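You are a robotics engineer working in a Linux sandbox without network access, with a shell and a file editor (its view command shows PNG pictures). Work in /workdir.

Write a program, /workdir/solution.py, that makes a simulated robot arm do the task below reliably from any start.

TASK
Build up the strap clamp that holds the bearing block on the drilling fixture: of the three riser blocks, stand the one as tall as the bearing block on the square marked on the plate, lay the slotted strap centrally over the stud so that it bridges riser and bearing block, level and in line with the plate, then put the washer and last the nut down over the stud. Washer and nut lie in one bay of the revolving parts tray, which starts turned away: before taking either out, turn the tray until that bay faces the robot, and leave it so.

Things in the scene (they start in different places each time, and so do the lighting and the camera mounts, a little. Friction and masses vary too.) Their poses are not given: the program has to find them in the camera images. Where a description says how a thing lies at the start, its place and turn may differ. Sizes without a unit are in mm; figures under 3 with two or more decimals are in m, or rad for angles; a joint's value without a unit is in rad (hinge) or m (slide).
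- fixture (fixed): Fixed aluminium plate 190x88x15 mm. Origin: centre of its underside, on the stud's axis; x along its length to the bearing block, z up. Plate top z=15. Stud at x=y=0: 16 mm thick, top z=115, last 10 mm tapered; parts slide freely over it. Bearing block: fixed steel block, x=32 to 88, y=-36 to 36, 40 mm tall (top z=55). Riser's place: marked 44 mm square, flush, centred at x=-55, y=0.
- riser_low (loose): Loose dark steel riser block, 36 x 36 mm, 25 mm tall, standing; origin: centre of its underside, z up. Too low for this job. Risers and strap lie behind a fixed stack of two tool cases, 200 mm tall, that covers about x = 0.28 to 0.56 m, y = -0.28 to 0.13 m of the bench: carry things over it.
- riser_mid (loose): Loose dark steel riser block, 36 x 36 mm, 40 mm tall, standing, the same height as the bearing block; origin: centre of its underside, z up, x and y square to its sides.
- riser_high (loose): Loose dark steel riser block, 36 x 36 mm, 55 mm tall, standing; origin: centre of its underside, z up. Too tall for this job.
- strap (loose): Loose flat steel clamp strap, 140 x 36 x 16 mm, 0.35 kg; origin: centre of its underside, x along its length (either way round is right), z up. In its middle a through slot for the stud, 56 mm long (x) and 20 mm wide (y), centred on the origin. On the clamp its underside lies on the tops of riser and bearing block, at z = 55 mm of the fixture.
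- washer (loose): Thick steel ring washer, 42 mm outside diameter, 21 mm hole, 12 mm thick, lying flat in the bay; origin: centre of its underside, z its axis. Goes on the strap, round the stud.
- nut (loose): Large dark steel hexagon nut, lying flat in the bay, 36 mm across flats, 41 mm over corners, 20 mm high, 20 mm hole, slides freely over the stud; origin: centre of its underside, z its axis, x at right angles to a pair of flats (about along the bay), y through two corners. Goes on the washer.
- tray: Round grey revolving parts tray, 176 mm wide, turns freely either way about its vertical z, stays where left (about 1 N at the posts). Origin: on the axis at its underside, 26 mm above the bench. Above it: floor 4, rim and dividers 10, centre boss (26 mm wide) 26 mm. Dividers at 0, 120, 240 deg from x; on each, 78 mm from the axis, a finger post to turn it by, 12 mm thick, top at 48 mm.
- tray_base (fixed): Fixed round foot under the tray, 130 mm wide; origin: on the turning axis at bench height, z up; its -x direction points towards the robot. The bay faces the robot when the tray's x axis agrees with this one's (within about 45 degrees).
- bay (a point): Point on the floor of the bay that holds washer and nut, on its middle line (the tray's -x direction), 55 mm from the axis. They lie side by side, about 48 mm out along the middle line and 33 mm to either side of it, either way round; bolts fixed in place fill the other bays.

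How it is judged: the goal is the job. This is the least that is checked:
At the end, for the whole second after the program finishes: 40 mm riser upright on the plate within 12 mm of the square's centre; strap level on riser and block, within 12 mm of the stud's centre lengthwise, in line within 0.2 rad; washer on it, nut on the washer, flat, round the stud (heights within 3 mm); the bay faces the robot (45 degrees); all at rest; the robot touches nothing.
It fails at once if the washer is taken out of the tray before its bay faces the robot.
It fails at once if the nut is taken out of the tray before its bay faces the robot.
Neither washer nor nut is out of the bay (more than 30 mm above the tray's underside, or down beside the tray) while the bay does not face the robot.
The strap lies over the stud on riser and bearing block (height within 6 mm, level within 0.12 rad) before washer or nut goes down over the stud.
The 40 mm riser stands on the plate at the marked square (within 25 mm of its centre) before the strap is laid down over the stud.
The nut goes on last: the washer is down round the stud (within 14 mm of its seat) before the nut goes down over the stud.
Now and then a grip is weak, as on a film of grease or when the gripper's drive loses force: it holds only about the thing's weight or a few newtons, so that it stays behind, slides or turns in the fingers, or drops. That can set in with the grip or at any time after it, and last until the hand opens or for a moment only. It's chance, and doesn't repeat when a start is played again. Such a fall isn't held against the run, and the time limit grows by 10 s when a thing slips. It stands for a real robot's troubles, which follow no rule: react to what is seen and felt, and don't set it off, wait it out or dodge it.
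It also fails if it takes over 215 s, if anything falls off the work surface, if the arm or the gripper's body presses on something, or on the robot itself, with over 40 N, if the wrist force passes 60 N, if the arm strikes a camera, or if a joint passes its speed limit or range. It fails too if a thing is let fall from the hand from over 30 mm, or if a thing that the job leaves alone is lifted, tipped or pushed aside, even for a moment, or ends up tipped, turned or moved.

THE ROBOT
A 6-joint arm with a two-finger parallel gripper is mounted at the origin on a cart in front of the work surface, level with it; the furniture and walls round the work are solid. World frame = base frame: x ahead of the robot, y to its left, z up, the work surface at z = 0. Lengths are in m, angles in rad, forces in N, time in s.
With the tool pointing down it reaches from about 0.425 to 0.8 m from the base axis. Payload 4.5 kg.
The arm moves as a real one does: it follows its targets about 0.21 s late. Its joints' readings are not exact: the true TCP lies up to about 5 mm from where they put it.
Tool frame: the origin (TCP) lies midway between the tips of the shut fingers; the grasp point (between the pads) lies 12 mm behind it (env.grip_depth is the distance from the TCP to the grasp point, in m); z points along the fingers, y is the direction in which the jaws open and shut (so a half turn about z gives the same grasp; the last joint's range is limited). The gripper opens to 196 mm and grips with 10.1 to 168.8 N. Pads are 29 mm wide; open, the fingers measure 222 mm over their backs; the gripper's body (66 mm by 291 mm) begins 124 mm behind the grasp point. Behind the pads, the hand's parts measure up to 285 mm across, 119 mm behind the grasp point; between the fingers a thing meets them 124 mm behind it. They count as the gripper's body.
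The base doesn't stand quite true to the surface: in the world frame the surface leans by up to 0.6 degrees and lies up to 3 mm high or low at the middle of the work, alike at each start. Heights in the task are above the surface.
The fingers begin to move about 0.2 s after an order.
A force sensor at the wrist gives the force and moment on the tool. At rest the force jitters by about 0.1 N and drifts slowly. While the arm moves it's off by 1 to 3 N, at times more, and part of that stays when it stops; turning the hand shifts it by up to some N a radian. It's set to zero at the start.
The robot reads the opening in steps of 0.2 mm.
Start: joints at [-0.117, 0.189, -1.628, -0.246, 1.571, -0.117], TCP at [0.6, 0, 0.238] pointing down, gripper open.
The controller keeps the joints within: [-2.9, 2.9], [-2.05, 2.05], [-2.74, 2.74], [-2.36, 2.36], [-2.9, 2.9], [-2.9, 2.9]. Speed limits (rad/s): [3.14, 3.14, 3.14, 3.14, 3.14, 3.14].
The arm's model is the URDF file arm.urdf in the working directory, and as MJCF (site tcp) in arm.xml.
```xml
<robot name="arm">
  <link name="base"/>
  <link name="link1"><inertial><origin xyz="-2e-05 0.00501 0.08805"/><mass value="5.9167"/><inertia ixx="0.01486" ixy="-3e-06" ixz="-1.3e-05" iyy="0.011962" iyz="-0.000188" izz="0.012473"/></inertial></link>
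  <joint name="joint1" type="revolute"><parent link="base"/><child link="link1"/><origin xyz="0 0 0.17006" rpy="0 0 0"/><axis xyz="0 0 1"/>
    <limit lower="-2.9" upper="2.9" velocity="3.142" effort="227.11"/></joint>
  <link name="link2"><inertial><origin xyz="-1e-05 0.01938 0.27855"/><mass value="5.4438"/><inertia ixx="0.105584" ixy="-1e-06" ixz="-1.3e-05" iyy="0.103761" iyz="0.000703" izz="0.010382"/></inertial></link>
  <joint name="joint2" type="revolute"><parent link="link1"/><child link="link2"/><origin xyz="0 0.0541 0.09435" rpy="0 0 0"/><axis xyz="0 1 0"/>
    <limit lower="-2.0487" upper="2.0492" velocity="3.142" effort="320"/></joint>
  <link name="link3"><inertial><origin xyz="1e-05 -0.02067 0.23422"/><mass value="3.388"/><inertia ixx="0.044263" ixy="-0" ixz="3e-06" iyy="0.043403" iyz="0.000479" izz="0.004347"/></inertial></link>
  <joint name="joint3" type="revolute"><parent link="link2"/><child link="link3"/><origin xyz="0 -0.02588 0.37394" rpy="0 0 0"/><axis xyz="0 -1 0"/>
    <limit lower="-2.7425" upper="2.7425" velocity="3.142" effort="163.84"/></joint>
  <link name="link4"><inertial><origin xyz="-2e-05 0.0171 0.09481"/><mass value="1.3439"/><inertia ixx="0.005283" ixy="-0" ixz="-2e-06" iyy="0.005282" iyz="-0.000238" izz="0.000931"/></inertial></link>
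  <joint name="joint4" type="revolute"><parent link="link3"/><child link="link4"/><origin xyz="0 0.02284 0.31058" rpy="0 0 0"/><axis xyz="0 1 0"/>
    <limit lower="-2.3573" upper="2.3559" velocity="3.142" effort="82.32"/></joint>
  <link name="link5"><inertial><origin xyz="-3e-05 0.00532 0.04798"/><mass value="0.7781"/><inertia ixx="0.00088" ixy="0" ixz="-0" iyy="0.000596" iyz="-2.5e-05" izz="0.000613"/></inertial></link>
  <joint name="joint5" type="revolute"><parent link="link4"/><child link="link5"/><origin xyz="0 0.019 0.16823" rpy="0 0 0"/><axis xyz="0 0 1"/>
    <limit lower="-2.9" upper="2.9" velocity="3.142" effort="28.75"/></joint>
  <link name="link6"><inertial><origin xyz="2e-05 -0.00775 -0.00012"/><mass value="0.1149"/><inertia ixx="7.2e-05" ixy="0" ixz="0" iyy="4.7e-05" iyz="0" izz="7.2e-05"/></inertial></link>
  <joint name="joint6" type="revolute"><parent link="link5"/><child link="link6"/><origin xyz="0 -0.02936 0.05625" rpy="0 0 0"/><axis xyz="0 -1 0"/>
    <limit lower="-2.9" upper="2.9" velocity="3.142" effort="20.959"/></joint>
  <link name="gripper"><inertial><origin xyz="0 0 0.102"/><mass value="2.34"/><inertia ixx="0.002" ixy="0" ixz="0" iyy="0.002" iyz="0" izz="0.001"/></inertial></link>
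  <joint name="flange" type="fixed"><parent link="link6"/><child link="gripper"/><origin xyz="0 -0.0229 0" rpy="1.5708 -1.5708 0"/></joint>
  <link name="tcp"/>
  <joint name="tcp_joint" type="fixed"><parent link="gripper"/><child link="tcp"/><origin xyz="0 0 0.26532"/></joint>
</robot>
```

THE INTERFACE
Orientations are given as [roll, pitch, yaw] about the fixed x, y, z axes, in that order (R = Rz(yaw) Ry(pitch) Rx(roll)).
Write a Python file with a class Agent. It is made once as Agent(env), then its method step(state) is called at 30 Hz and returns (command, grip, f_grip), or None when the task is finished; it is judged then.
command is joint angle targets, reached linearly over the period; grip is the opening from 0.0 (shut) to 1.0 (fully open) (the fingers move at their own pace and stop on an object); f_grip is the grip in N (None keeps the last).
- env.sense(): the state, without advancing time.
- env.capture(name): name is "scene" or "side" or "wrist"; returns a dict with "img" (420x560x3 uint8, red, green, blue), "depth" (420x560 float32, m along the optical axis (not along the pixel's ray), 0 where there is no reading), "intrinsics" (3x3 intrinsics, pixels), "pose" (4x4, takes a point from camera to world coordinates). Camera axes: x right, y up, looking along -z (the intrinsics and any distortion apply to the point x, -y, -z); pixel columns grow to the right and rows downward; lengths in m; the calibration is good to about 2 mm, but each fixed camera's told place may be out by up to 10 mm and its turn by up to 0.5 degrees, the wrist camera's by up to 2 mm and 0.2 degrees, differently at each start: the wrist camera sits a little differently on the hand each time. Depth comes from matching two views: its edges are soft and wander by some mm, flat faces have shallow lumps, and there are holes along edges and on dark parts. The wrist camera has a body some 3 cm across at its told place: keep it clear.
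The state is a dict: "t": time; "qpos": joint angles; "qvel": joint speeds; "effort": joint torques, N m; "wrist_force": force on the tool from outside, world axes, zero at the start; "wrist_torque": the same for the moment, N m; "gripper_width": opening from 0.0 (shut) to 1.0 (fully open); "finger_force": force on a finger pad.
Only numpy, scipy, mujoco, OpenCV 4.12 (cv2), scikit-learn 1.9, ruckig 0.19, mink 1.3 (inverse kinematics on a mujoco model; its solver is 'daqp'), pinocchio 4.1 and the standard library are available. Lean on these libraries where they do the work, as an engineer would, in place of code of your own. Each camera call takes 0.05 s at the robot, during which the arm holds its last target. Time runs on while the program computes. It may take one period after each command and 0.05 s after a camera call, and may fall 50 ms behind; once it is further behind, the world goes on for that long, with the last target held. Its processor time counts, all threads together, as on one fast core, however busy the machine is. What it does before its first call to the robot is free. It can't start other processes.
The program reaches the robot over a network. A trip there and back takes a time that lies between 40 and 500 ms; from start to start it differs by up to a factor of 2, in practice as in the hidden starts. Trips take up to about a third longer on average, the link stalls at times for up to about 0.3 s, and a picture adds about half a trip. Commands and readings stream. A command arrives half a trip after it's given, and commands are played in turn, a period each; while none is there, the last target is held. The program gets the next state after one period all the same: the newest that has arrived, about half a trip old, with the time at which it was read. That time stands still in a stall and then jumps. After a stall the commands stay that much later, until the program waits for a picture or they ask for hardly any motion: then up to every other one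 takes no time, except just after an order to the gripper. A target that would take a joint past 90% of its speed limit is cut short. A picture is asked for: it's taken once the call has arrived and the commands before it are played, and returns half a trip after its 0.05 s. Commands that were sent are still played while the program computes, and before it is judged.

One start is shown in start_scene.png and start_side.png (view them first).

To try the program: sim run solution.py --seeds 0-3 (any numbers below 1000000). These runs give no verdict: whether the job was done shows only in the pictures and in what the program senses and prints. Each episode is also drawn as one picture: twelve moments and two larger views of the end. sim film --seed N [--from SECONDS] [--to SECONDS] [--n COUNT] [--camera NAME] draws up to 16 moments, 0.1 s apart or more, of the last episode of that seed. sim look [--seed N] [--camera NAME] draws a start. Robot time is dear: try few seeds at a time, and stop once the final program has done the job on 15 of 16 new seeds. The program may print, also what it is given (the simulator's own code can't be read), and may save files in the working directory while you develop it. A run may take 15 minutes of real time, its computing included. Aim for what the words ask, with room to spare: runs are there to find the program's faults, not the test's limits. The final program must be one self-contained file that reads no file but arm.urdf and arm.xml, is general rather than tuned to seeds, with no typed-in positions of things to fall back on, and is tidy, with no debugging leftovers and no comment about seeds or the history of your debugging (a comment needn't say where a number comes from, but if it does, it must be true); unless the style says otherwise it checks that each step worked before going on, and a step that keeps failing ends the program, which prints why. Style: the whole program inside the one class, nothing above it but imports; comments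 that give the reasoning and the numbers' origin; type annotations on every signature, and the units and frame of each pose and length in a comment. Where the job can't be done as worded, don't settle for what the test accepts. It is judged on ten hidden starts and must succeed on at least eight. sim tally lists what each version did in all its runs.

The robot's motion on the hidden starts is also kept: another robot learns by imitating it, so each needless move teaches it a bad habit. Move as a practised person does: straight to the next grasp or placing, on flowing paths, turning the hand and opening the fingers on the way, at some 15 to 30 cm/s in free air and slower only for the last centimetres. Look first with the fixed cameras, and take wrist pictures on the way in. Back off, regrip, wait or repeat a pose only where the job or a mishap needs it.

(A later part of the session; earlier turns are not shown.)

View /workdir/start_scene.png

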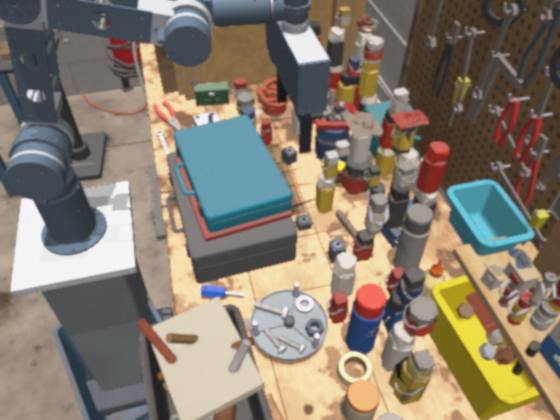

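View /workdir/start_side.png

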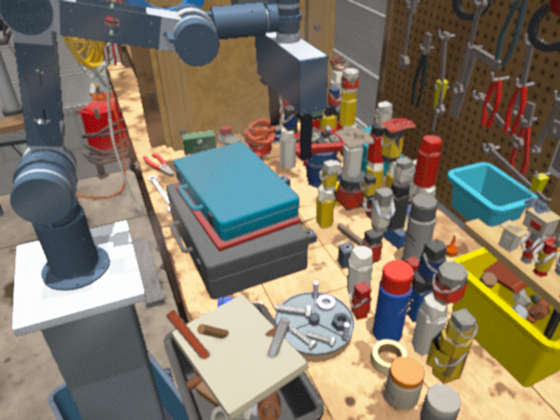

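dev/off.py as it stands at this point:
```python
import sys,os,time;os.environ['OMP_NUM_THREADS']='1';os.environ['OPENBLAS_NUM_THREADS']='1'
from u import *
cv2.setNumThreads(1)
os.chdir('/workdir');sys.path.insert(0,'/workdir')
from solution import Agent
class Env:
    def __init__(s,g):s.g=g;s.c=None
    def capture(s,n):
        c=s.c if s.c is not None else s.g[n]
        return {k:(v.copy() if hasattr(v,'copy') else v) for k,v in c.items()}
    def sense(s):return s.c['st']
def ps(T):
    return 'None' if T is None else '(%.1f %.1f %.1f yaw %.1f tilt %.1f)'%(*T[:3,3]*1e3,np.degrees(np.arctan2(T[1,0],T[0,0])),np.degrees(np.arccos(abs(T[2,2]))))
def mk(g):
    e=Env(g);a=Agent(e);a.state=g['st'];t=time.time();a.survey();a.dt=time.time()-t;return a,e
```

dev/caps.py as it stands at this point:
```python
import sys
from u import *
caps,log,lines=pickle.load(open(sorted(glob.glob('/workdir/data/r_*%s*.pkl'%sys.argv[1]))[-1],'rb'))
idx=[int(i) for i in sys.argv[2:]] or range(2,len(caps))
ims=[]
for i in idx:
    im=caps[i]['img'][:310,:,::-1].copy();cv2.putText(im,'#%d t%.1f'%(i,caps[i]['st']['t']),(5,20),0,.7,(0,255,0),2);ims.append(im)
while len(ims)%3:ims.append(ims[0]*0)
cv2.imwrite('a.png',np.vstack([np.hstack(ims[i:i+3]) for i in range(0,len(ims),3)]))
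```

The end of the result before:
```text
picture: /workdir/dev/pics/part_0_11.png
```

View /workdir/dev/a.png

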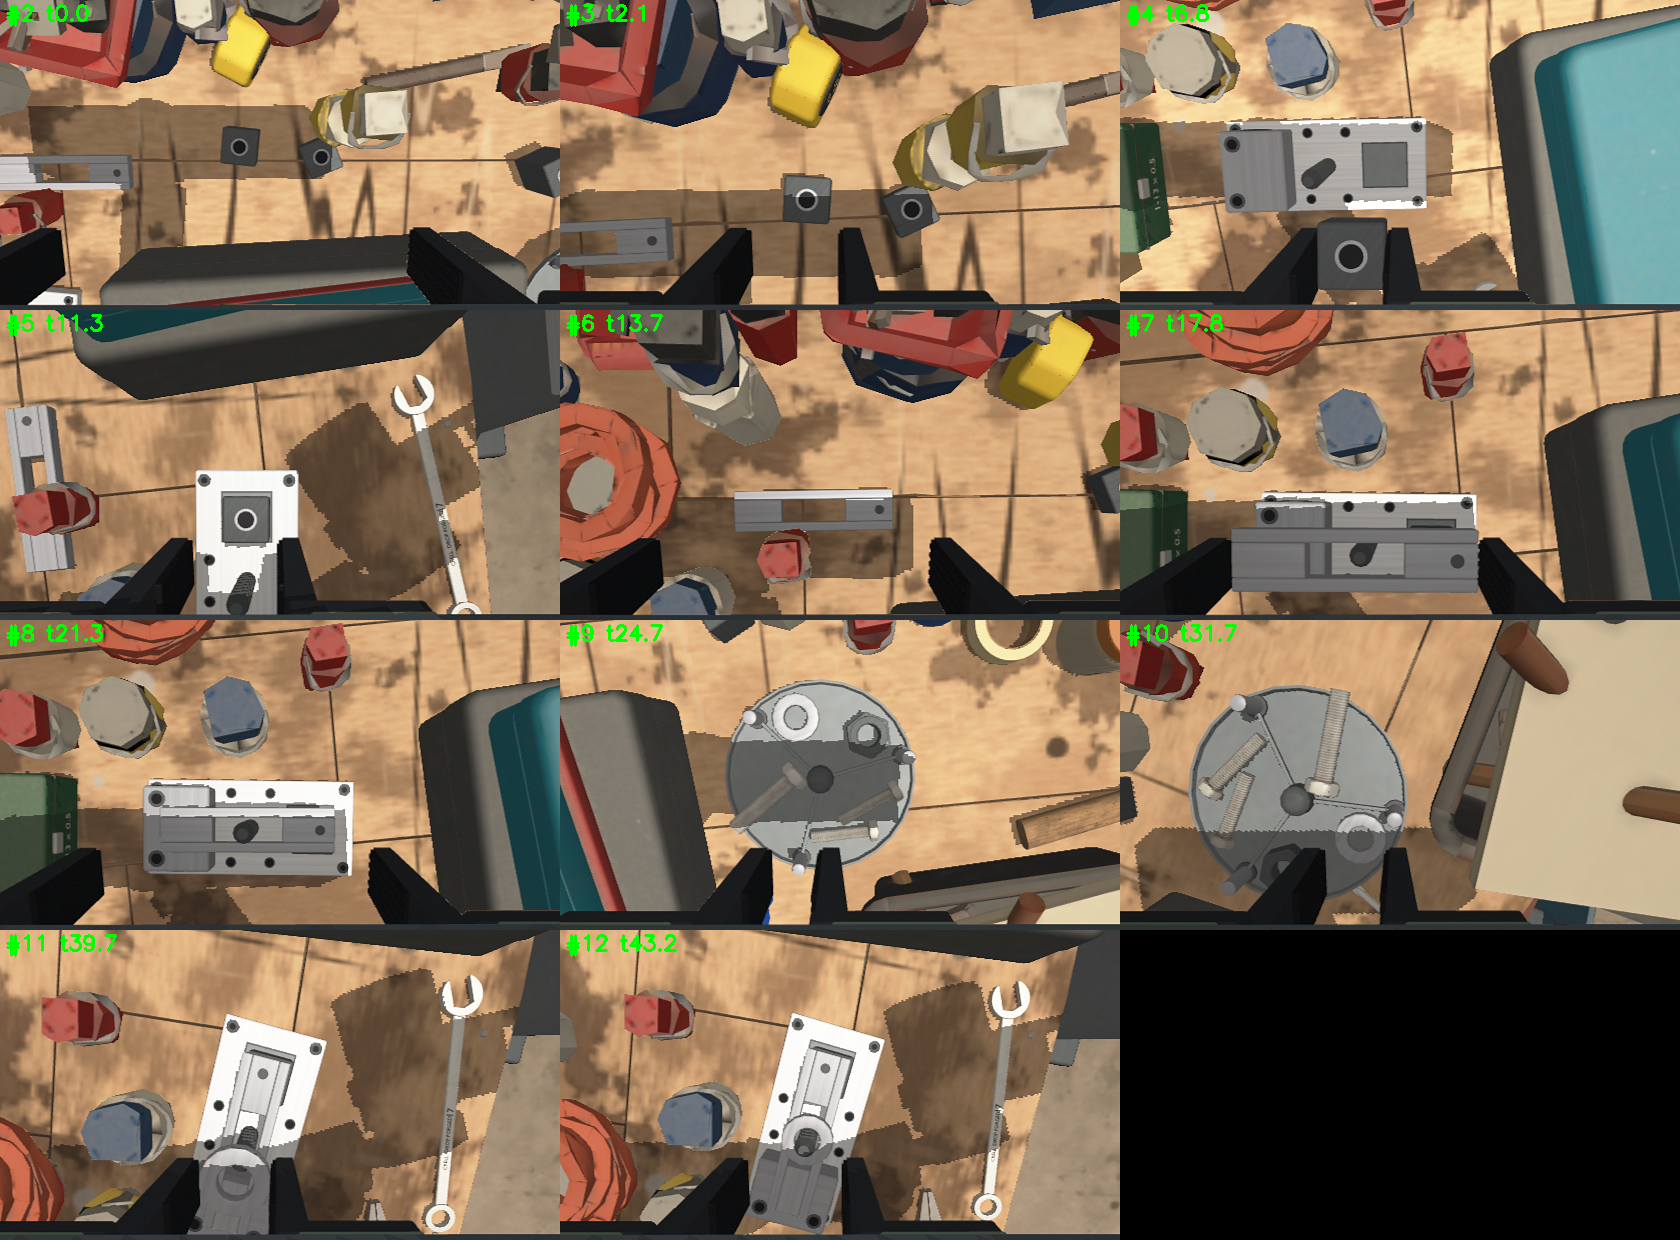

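```bash
cd /workdir/dev; cat >> off.py <<'E'
def load(tag): return pickle.load(open(sorted(glob.glob('/workdir/data/r_*%s*.pkl'%tag))[-1],'rb'))
def replay(tag,upto=None):
    caps,log,lines=load(tag);g={c['name']:c for c in caps[:3]};g['st']=caps[0]['st'];a,e=mk(g)
    for i,c in enumerate(caps):
        if i<3: continue
        e.c=c;a.held=c['held'];a.in_hand=c['in_hand'];a.poses={k:v.copy() for k,v in c['poses'].items()};a.tool=c['goal'].copy();a.state=c['st'];a.held_width=a.width();a.opening=a.width()
        if 'obst' in c: a.obstacles=c['obst'].astype(float)
        if 'fallen' in c: a.fallen=set(c['fallen'])
        v=a.look()
        yield i,a,v,c
def overlay(a,v,name,T,half=60,f=3):
    g=np.indices((161,161)).transpose(1,2,0)*.001-.08;ax=np.argmax(abs(T[2,:3]))
    g=np.indices((641,641)).transpose(1,2,0)*.00025-.08
    P=np.insert(g,ax,(a.SIZE[name][ax]/2-.0001)*np.sign(T[2,ax]),axis=2);m=(a.distance(name,P.reshape(-1,3))<0).reshape(641,641).astype(np.uint8)
    P=P[(m-cv2.erode(m,np.ones((3,3),np.uint8)))>0][::6];px,_=a.project(v,a.apply(T,P));c=a.project(v,T[None,:3,3])[0][0].astype(int)
    out=[]
    for im in (np.clip(v.image[...,::-1]*1.6,0,255).astype(np.uint8),hcol(v.points[...,2],T[2,3]-.03,T[2,3]+.03,v.depth>0)):
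        im=cv2.resize(cv2.getRectSubPix(im,(2*half+1,2*half+1),(float(c[0]),float(c[1]))),None,fx=f,fy=f,interpolation=0)
        q=np.round((px-c+half+.5)*f-.5).astype(int);q=q[((q>=0)&(q<im.shape[0])).all(1)];im[q[:,1],q[:,0]]=(255,0,255);out.append(im)
    return np.vstack(out)
E
cat > t5.py <<'E'
from off import *
caps,log,lines=load('1615')
for st,r,T,h in log:
    if 27.7<st['t']<32 and round(st['t']*30)%2==0: print('%.2f'%st['t'],fk(st['qpos'])[:3,3]*1e3,T[:3,3]*1e3,st['wrist_force'].round(1),'%.1f %.1f'%(st['gripper_width']*196,st['finger_force']))
ims=[]
for i,a,v,c in replay('1615'):
    n={3:'riser',4:'riser',5:'riser',10:'washer',11:'washer',12:'washer',9:'nut'}.get(i)
    if n:
        ex=a.tool_in(v)@a.in_hand if a.held else a.poses.get(n)
        T=a.find(n,v,ex,gripped=bool(a.held));ims.append(overlay(a,v,n,T,45,3))
cv2.imwrite('dev/a.png',np.hstack(ims))
P=np.vstack([cloud(c)[c['depth']>0] for c in caps[:2]]);P=P[(P[:,1]>.3)&(P[:,1]<.62)&(P[:,0]>.1)&(P[:,0]<.9)&(P[:,2]>0)&(P[:,2]<.9)]
P=P[np.argsort(-P[:,1])];im=np.zeros((900,800,3),np.uint8)
for p,c in zip(P,hcol(P[:,1:2],.4,.6)[:,0]): cv2.circle(im,(int(p[0]*1e3-100),int(900-p[2]*1e3)),2,tuple(map(int,c)),-1)
im[::100]=255;im[:,::100]=255;im[:20,:200]=hcol(np.linspace(.4,.6,200)[None],.4,.6)
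cv2.imwrite('dev/b.png',im)
E
python t5.py
```

View /workdir/dev/a.png

View /workdir/dev/b.png

```text
27.72 [ 522.9476 -319.3028   72.6948] [ 523.1528 -318.9511   62.3604] [ 0.6  0.1 -0. ] 26.0 0.0
27.75 [ 522.9786 -319.2501   70.9515] [ 523.1529 -318.951    62.3545] [ 0.8 -0.   0.3] 26.0 0.0
27.88 [ 522.9424 -318.9955   65.4857] [ 523.1529 -318.951    62.3545] [ 0.8  0.4 -0.9] 26.0 0.0
27.92 [ 522.9722 -318.9822   64.7332] [ 523.1529 -318.951    62.3545] [ 0.6  0.1 -0.9] 26.0 0.0
27.95 [ 523.0036 -318.99     64.1581] [ 523.1529 -318.951    62.3545] [ 0.8  0.3 -0.7] 26.0 0.0
28.01 [ 523.0786 -319.0129   63.5093] [ 523.1529 -318.951    62.3545] [ 0.5  0.4 -0.2] 26.0 0.0
28.05 [ 523.1121 -319.0388   63.2113] [ 523.1529 -318.951    62.3545] [ 0.9  0.3 -0.3] 26.0 0.0
28.07 [ 523.1335 -319.0368   63.0745] [ 523.1529 -318.951    62.3545] [ 0.9  0.3 -0.2] 26.0 0.0
28.15 [ 523.1576 -319.0496   62.8017] [ 523.1529 -318.951    62.3545] [0.9 0.2 0. ] 26.0 0.0
28.21 [ 523.1706 -319.0463   62.6715] [ 523.1529 -318.951    62.3545] [0.7 0.3 0.1] 22.3 0.0
28.25 [ 523.1665 -319.0492   62.6055] [ 523.1529 -318.951    62.3545] [0.8 0.3 0.2] 15.6 0.0
28.28 [ 523.4137 -318.7475   62.5826] [ 523.1529 -318.951    62.3545] [1.2 0.2 0.7] 11.6 5.6
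28.32 [ 523.419  -318.7939   62.5975] [ 523.1529 -318.951    62.3545] [ 0.7 -0.   1.2] 11.6 10.0
28.35 [ 523.4214 -318.8017   62.5925] [ 523.1529 -318.951    62.3545] [0.2 0.4 1.4] 11.6 10.3
28.45 [ 523.4174 -318.7967   62.5832] [ 522.6481 -318.3899   62.3593] [0.5 0.5 1.5] 11.6 10.1
28.48 [ 523.4166 -318.7985   62.5847] [ 521.9563 -317.621    62.3659] [0.5 0.6 1.4] 11.6 10.1
28.55 [ 523.4317 -318.8112   62.5792] [ 519.0283 -314.6114   62.3917] [0.6 0.9 2.3] 11.6 10.1
28.61 [ 523.4507 -318.8353   62.5783] [ 513.7807 -309.9311   62.4322] [0.8 0.9 2.5] 11.6 10.1
28.65 [ 523.4454 -318.8335   62.5713] [ 510.4422 -307.3657   62.4545] [1.3 0.8 2.5] 11.6 10.1
28.68 [ 523.439  -318.8372   62.5659] [ 506.7723 -304.85     62.4766] [2.  0.3 3.5] 11.6 10.1
28.72 [ 523.3611 -318.7515   62.5291] [ 502.8963 -302.5134   62.4973] [ 3.5 -0.4  5.8] 11.6 10.1
28.75 [ 522.9415 -318.3003   62.5376] [ 498.8904 -300.4023   62.5162] [ 4.3 -0.9  5.7] 11.6 10.1
28.85 [ 518.8624 -313.8529   62.5315] [ 486.2334 -295.5118   62.5613] [8.5 1.1 4. ] 11.6 10.1
28.88 [ 516.4675 -311.4775   62.5414] [ 481.8487 -294.3817   62.5723] [9.3 3.  4.7] 11.6 10.1
28.95 [ 510.3446 -306.1262   62.5591] [ 472.92   -292.8909   62.5881] [8.4 5.2 5. ] 11.6 10.1
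29.01 [ 503.9857 -301.5917   62.5618] [ 463.8789 -292.4445   62.5954] [9.3 7.4 4.9] 11.6 10.1
29.05 [ 499.147  -298.7119   62.5787] [ 459.3538 -292.6106   62.5958] [9.8 8.1 4.6] 11.6 10.1
29.08 [ 494.8998 -296.9289   62.5326] [ 454.8469 -293.0486   62.594 ] [7.1 6.7 5.1] 11.6 10.1
29.14 [ 487.2162 -294.6165   62.499 ] [ 445.9457 -294.6949   62.5841] [6.7 7.  5.8] 11.6 10.1
29.27 [ 469.2015 -292.3772   62.4721] [ 429.0117 -301.0118   62.5392] [2.6 7.  7.3] 11.6 10.1
29.32 [ 463.5431 -292.55     62.4653] [ 425.0421 -303.1904   62.523 ] [2.7 7.  7.2] 11.6 10.1
29.34 [ 460.1698 -292.8401   62.4619] [ 421.2069 -305.5975   62.5048] [2.4 7.4 7.7] 11.6 10.1
29.45 [ 445.8121 -295.7638   62.4357] [ 410.6259 -314.0918   62.4395] [3.1 6.5 7.7] 11.6 10.1
29.48 [ 441.5296 -297.1944   62.4225] [ 407.446  -317.3153   62.4144] [2.6 6.8 8.9] 11.6 10.1
29.52 [ 437.34   -298.8542   62.4086] [ 404.4611 -320.7202   62.3877] [2.2 6.3 9.1] 11.6 10.1
29.55 [ 433.2664 -300.7596   62.407 ] [ 401.6751 -324.2896   62.3596] [0.8 6.  9. ] 11.6 10.1
29.65 [ 421.7393 -307.6922   62.281 ] [ 394.6321 -335.8873   62.2675] [-0.1  5.6  7.4] 11.6 10.1
29.68 [ 418.1788 -310.419    62.2298] [ 392.7402 -340.0012   62.2345] [-0.1  5.5  7.4] 11.6 10.1
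29.72 [ 414.7919 -313.3298   62.1774] [ 391.1001 -344.2217   62.2006] [0.2 4.1 7.7] 11.6 10.1
29.74 [ 412.364  -315.6359   62.1402] [ 389.6988 -348.5274   62.166 ] [-0.2  4.1  7.8] 11.6 10.1
29.81 [ 406.4013 -322.2545   62.0331] [ 387.6656 -357.3485   62.0945] [-0.4  4.5  9.3] 11.6 10.1
29.85 [ 402.9656 -326.5144   61.9999] [ 387.0385 -361.8328   62.0581] [1.1 3.9 3.5] 11.6 10.1
29.88 [ 400.4674 -330.0515   61.9647] [ 386.6682 -366.3455   62.0213] [1.2 3.6 2.3] 11.6 10.1
29.92 [ 398.2507 -333.7873   61.9304] [ 386.5636 -370.8722   61.9843] [0.5 3.9 1.6] 11.6 10.1
29.95 [ 396.2927 -337.6806   61.9028] [ 386.7198 -375.3975   61.9471] [0.7 3.9 2.5] 11.6 10.1
30.01 [ 393.3694 -344.8304   61.8448] [ 387.7884 -384.205    61.8746] [-0.9  3.6  4.8] 11.6 10.1
30.08 [ 390.5615 -354.5545   61.7705] [ 389.4988 -391.636    61.8131] [-1.9  4.1  4.2] 11.6 10.1
30.12 [ 389.6896 -358.9962   61.7343] [ 390.3483 -394.4364   61.7898] [-2.4  3.8  5.2] 11.6 10.1
30.14 [ 389.2027 -362.3592   61.714 ] [ 391.0368 -396.4679   61.7729] [-2.4  3.9  4.4] 11.6 10.1
30.21 [ 388.5537 -371.4219   61.662 ] [ 391.7942 -398.5188   61.7558] [-4.   2.9  4.7] 11.6 10.1
30.25 [ 388.6395 -377.0459   61.6249] [ 391.9235 -398.8594   61.753 ] [-4.4  2.3  4.4] 11.6 10.1
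30.28 [ 388.9365 -381.2515   61.6129] [ 391.9596 -398.9547   61.7522] [-3.7  1.   4.1] 11.6 10.1
30.32 [ 389.3693 -384.8661   61.5984] [ 391.9614 -398.9594   61.7521] [-2.8  0.9  4.1] 11.6 10.1
30.35 [ 389.8235 -387.8706   61.5991] [ 391.9614 -398.9594   61.7521] [-0.8  0.5  2.7] 11.6 10.1
30.45 [ 391.0509 -393.5499   61.5826] [ 391.9614 -398.9594   61.7521] [-0.2  1.7  2.8] 11.6 10.1
30.48 [ 391.3334 -394.6645   61.5759] [ 391.9614 -398.9594   61.7521] [0.1 2.1 3.3] 11.6 10.1
30.52 [ 391.5678 -395.5239   61.5767] [ 391.9614 -398.9594   61.7521] [0.4 2.3 2.8] 11.6 10.1
30.54 [ 391.717  -396.0312   61.5811] [ 391.9614 -398.9594   61.7521] [0.8 2.8 2.2] 11.6 10.1
30.65 [ 392.0796 -397.3504   61.568 ] [ 391.9614 -398.9594   61.7521] [0.8 3.4 2. ] 11.6 10.1
30.68 [ 392.1291 -397.5292   61.5627] [ 391.9614 -398.9594   61.7521] [1.1 3.1 1.9] 11.6 10.1
30.72 [ 392.1892 -397.7568   61.5577] [ 391.9614 -398.9594   61.7521] [1.1 3.8 1.6] 11.6 10.1
30.75 [ 392.1618 -397.9229   61.5389] [ 391.9614 -398.9594   61.7521] [ 0.1  0.6 -0.2] 12.3 0.0
30.85 [ 393.9745 -397.2586   61.76  ] [ 391.9614 -398.9594   61.999 ] [14.8  5.8 -1.8] 23.5 7.3
30.88 [ 394.5534 -396.9644   61.8129] [ 391.9614 -398.9594   62.5855] [15.8  6.5 -2.1] 24.6 8.0
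30.94 [ 394.9421 -396.7575   61.8353] [ 391.9614 -398.9593   65.6099] [16.   7.1 -2.1] 25.4 8.4
31.01 [ 395.0641 -396.7022   61.8428] [ 391.9616 -398.9589   72.0099] [15.8  7.5 -1.7] 25.8 8.5
31.05 [ 395.0921 -396.6865   61.8408] [ 391.962  -398.958    76.5432] [15.7  7.6 -1.8] 25.8 8.5
31.08 [ 395.1045 -396.6907   61.8492] [ 391.963  -398.9554   81.9654] [15.6  7.8 -2. ] 25.8 8.4
31.12 [ 395.0859 -396.6682   61.8388] [ 391.9661 -398.9476   88.2479] [16.1  7.3 -1.6] 25.8 8.5
31.15 [ 395.0438 -396.5834   61.8945] [ 391.975  -398.9251   95.2386] [18.8  3.5 -7.4] 25.8 8.7
31.25 [ 394.1918 -395.0932   64.2769] [ 392.2167 -398.3175  118.5939] [ 18.3   4.2 -18.6] 25.8 8.6
31.28 [ 393.7906 -394.4666   66.548 ] [ 392.5554 -397.4658  126.5066] [ 16.6   6.2 -18.7] 25.8 8.3
31.35 [ 393.3296 -394.0325   74.4514] [ 394.6066 -392.3083  140.2689] [ 12.6   6.8 -14.5] 25.8 6.1
31.48 [ 393.3088 -395.6529  102.1201] [ 401.9508 -373.8423  146.4448] [ 2.6  0.3 -3.3] 26.0 1.7
31.52 [ 393.4365 -395.6375  110.1919] [ 403.1445 -370.8412  146.3634] [-1.6 -3.1  1.1] 26.0 0.0
31.54 [ 393.896  -394.9395  115.9203] [ 403.975  -368.7528  146.2648] [-1.4 -3.4  2.3] 26.0 0.0
31.65 [ 398.2481 -384.823   132.9921] [ 404.3832 -367.7264  146.209 ] [1.1 1.  2.5] 26.0 0.0
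31.68 [ 399.5179 -381.1964  135.8976] [ 404.3831 -367.7265  146.2399] [1.3 1.8 1.1] 26.0 0.0
```

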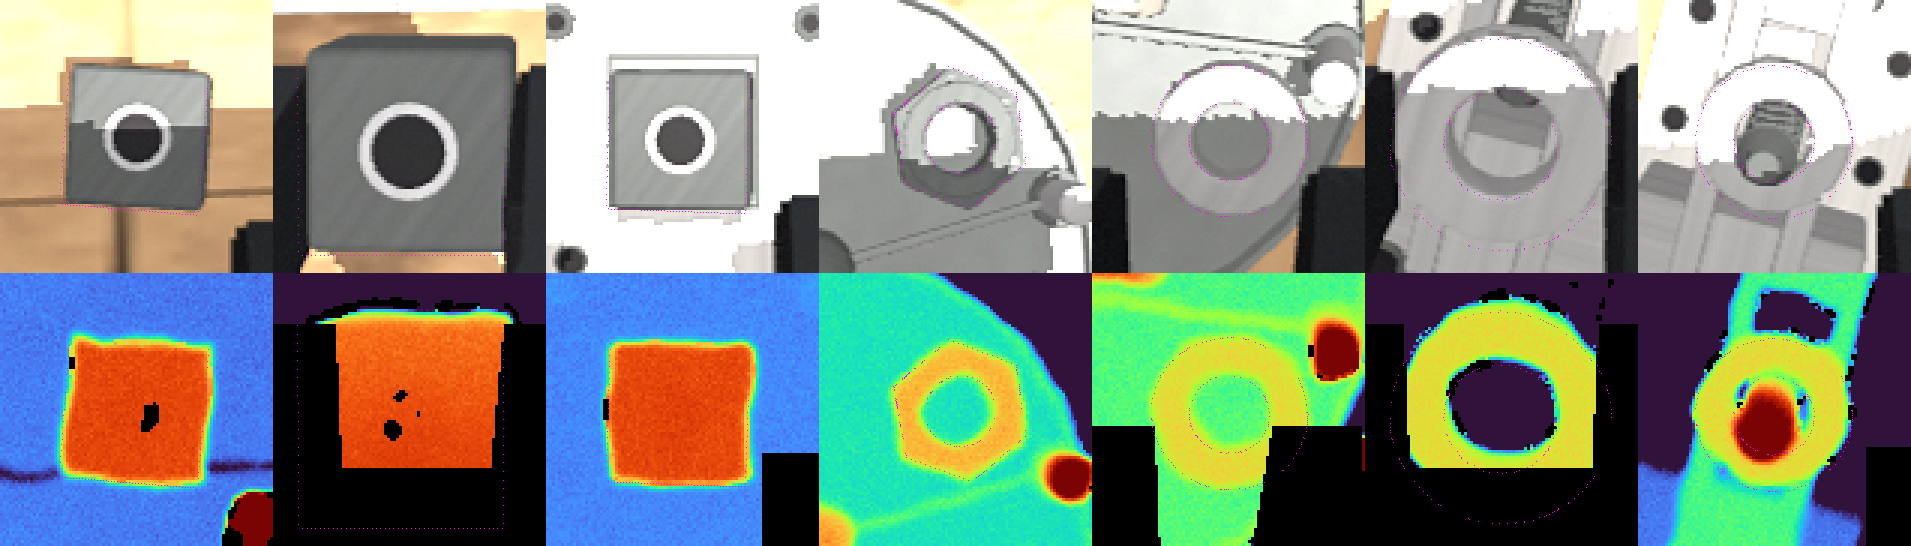

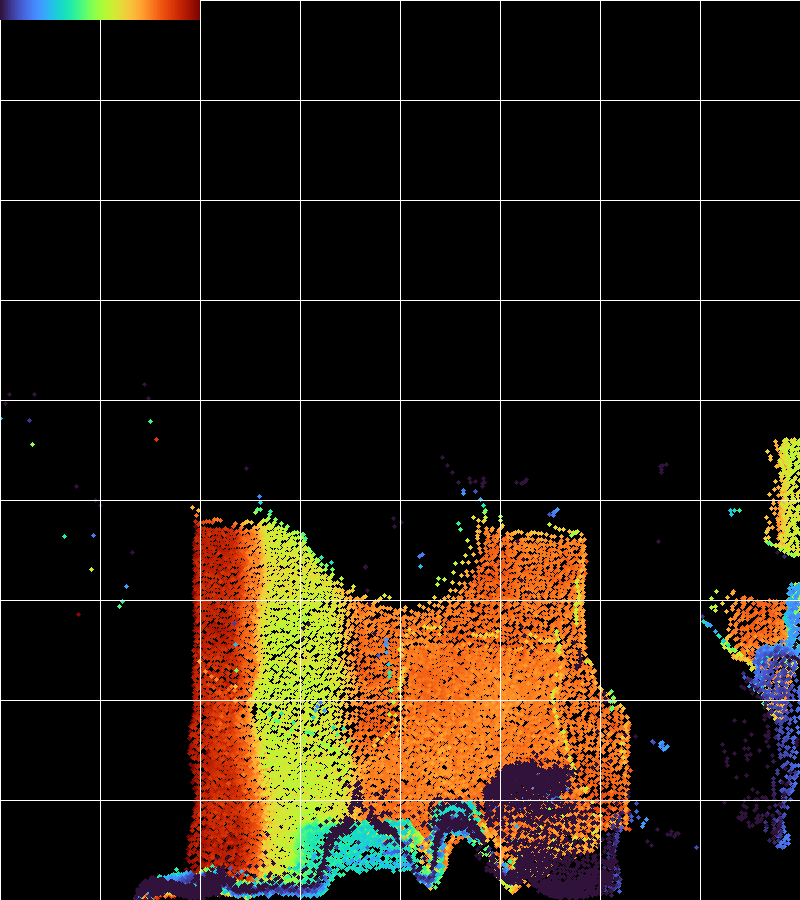

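```bash
cd /workdir/dev; cat >> off.py <<'E'
import itertools
def plan(a,c,hands=(),S=0.25,k=1.6,hi=.25):
    w2p=lambda P:(np.c_[(c[1]+S-P[:,1]),(c[0]+S-P[:,0])]*1000*k).astype(np.int32);n=int(2*S*1000*k)
    P=a.obstacles[np.argsort(a.obstacles[:,2])];im=np.zeros((n,n,3),np.uint8)
    for (u,v),col in zip(w2p(P),hcol(P[:,2:3],0,hi)[:,0]):
        if 0<=u<n and 0<=v<n: im[max(v-1,0):v+2,max(u-1,0):u+2]=col
    for T,op in hands:
      for b,col in ((((-.033,.033),(-.1455,.1455),(-.1355,)),(255,255,255)),(((-.0145,.0145),(op/2,op/2+.013),(0,)),(0,0,255)),(((-.0145,.0145),(-op/2,-op/2-.013),(0,)),(0,0,255))):
        cv2.polylines(im,[w2p(a.apply(T,np.array(list(itertools.product(*b))))[[0,1,3,2]])],True,col,1)
    return im
E
cat > t6.py <<'E'
from off import *
ims=[]
for i,a,v,c in replay('1615'):
    if i==9: ims.append(plan(a,(.46,-.37),[(a.to_pose(np.array([.392,-.399,.062,0,0,np.radians(-64)])),.026)]))
    if i==10:
        a.poses['washer']=a.find('washer',v);g=a.plan_grasp('washer');ims.append(plan(a,(.46,-.37),[(g.tool,g.opening)]));print(ps(a.poses['nut']))
cv2.imwrite('dev/a.png',np.hstack(ims))
g=starts()[6]['all'];c=g[-1];P=cloud(c)
m=(c['depth']>0)&(P[...,1]>.3)&(P[...,1]<.7)
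cv2.imwrite('dev/b.png',cv2.resize(np.hstack([c['img'][:160,100:400,::-1],hcol(P[...,1],.4,.6,m)[:160,100:400],hcol(P[...,2],.2,.6,m)[:160,100:400]]),None,fx=2,fy=2))
k=m&(P[...,1]<.5)&(P[...,2]>.3)&(P[...,0]>.2)&(P[...,0]<.7);print(np.percentile(P[k],[1,50,99],axis=0))
E
python t6.py
```

View /workdir/dev/a.png

View /workdir/dev/b.png

```text
(447.1 -313.4 39.5 yaw -45.1 tilt 0.3)
[[0.3193 0.4582 0.4366]
 [0.4414 0.482  0.4743]
 [0.6972 0.4982 0.4998]]
```

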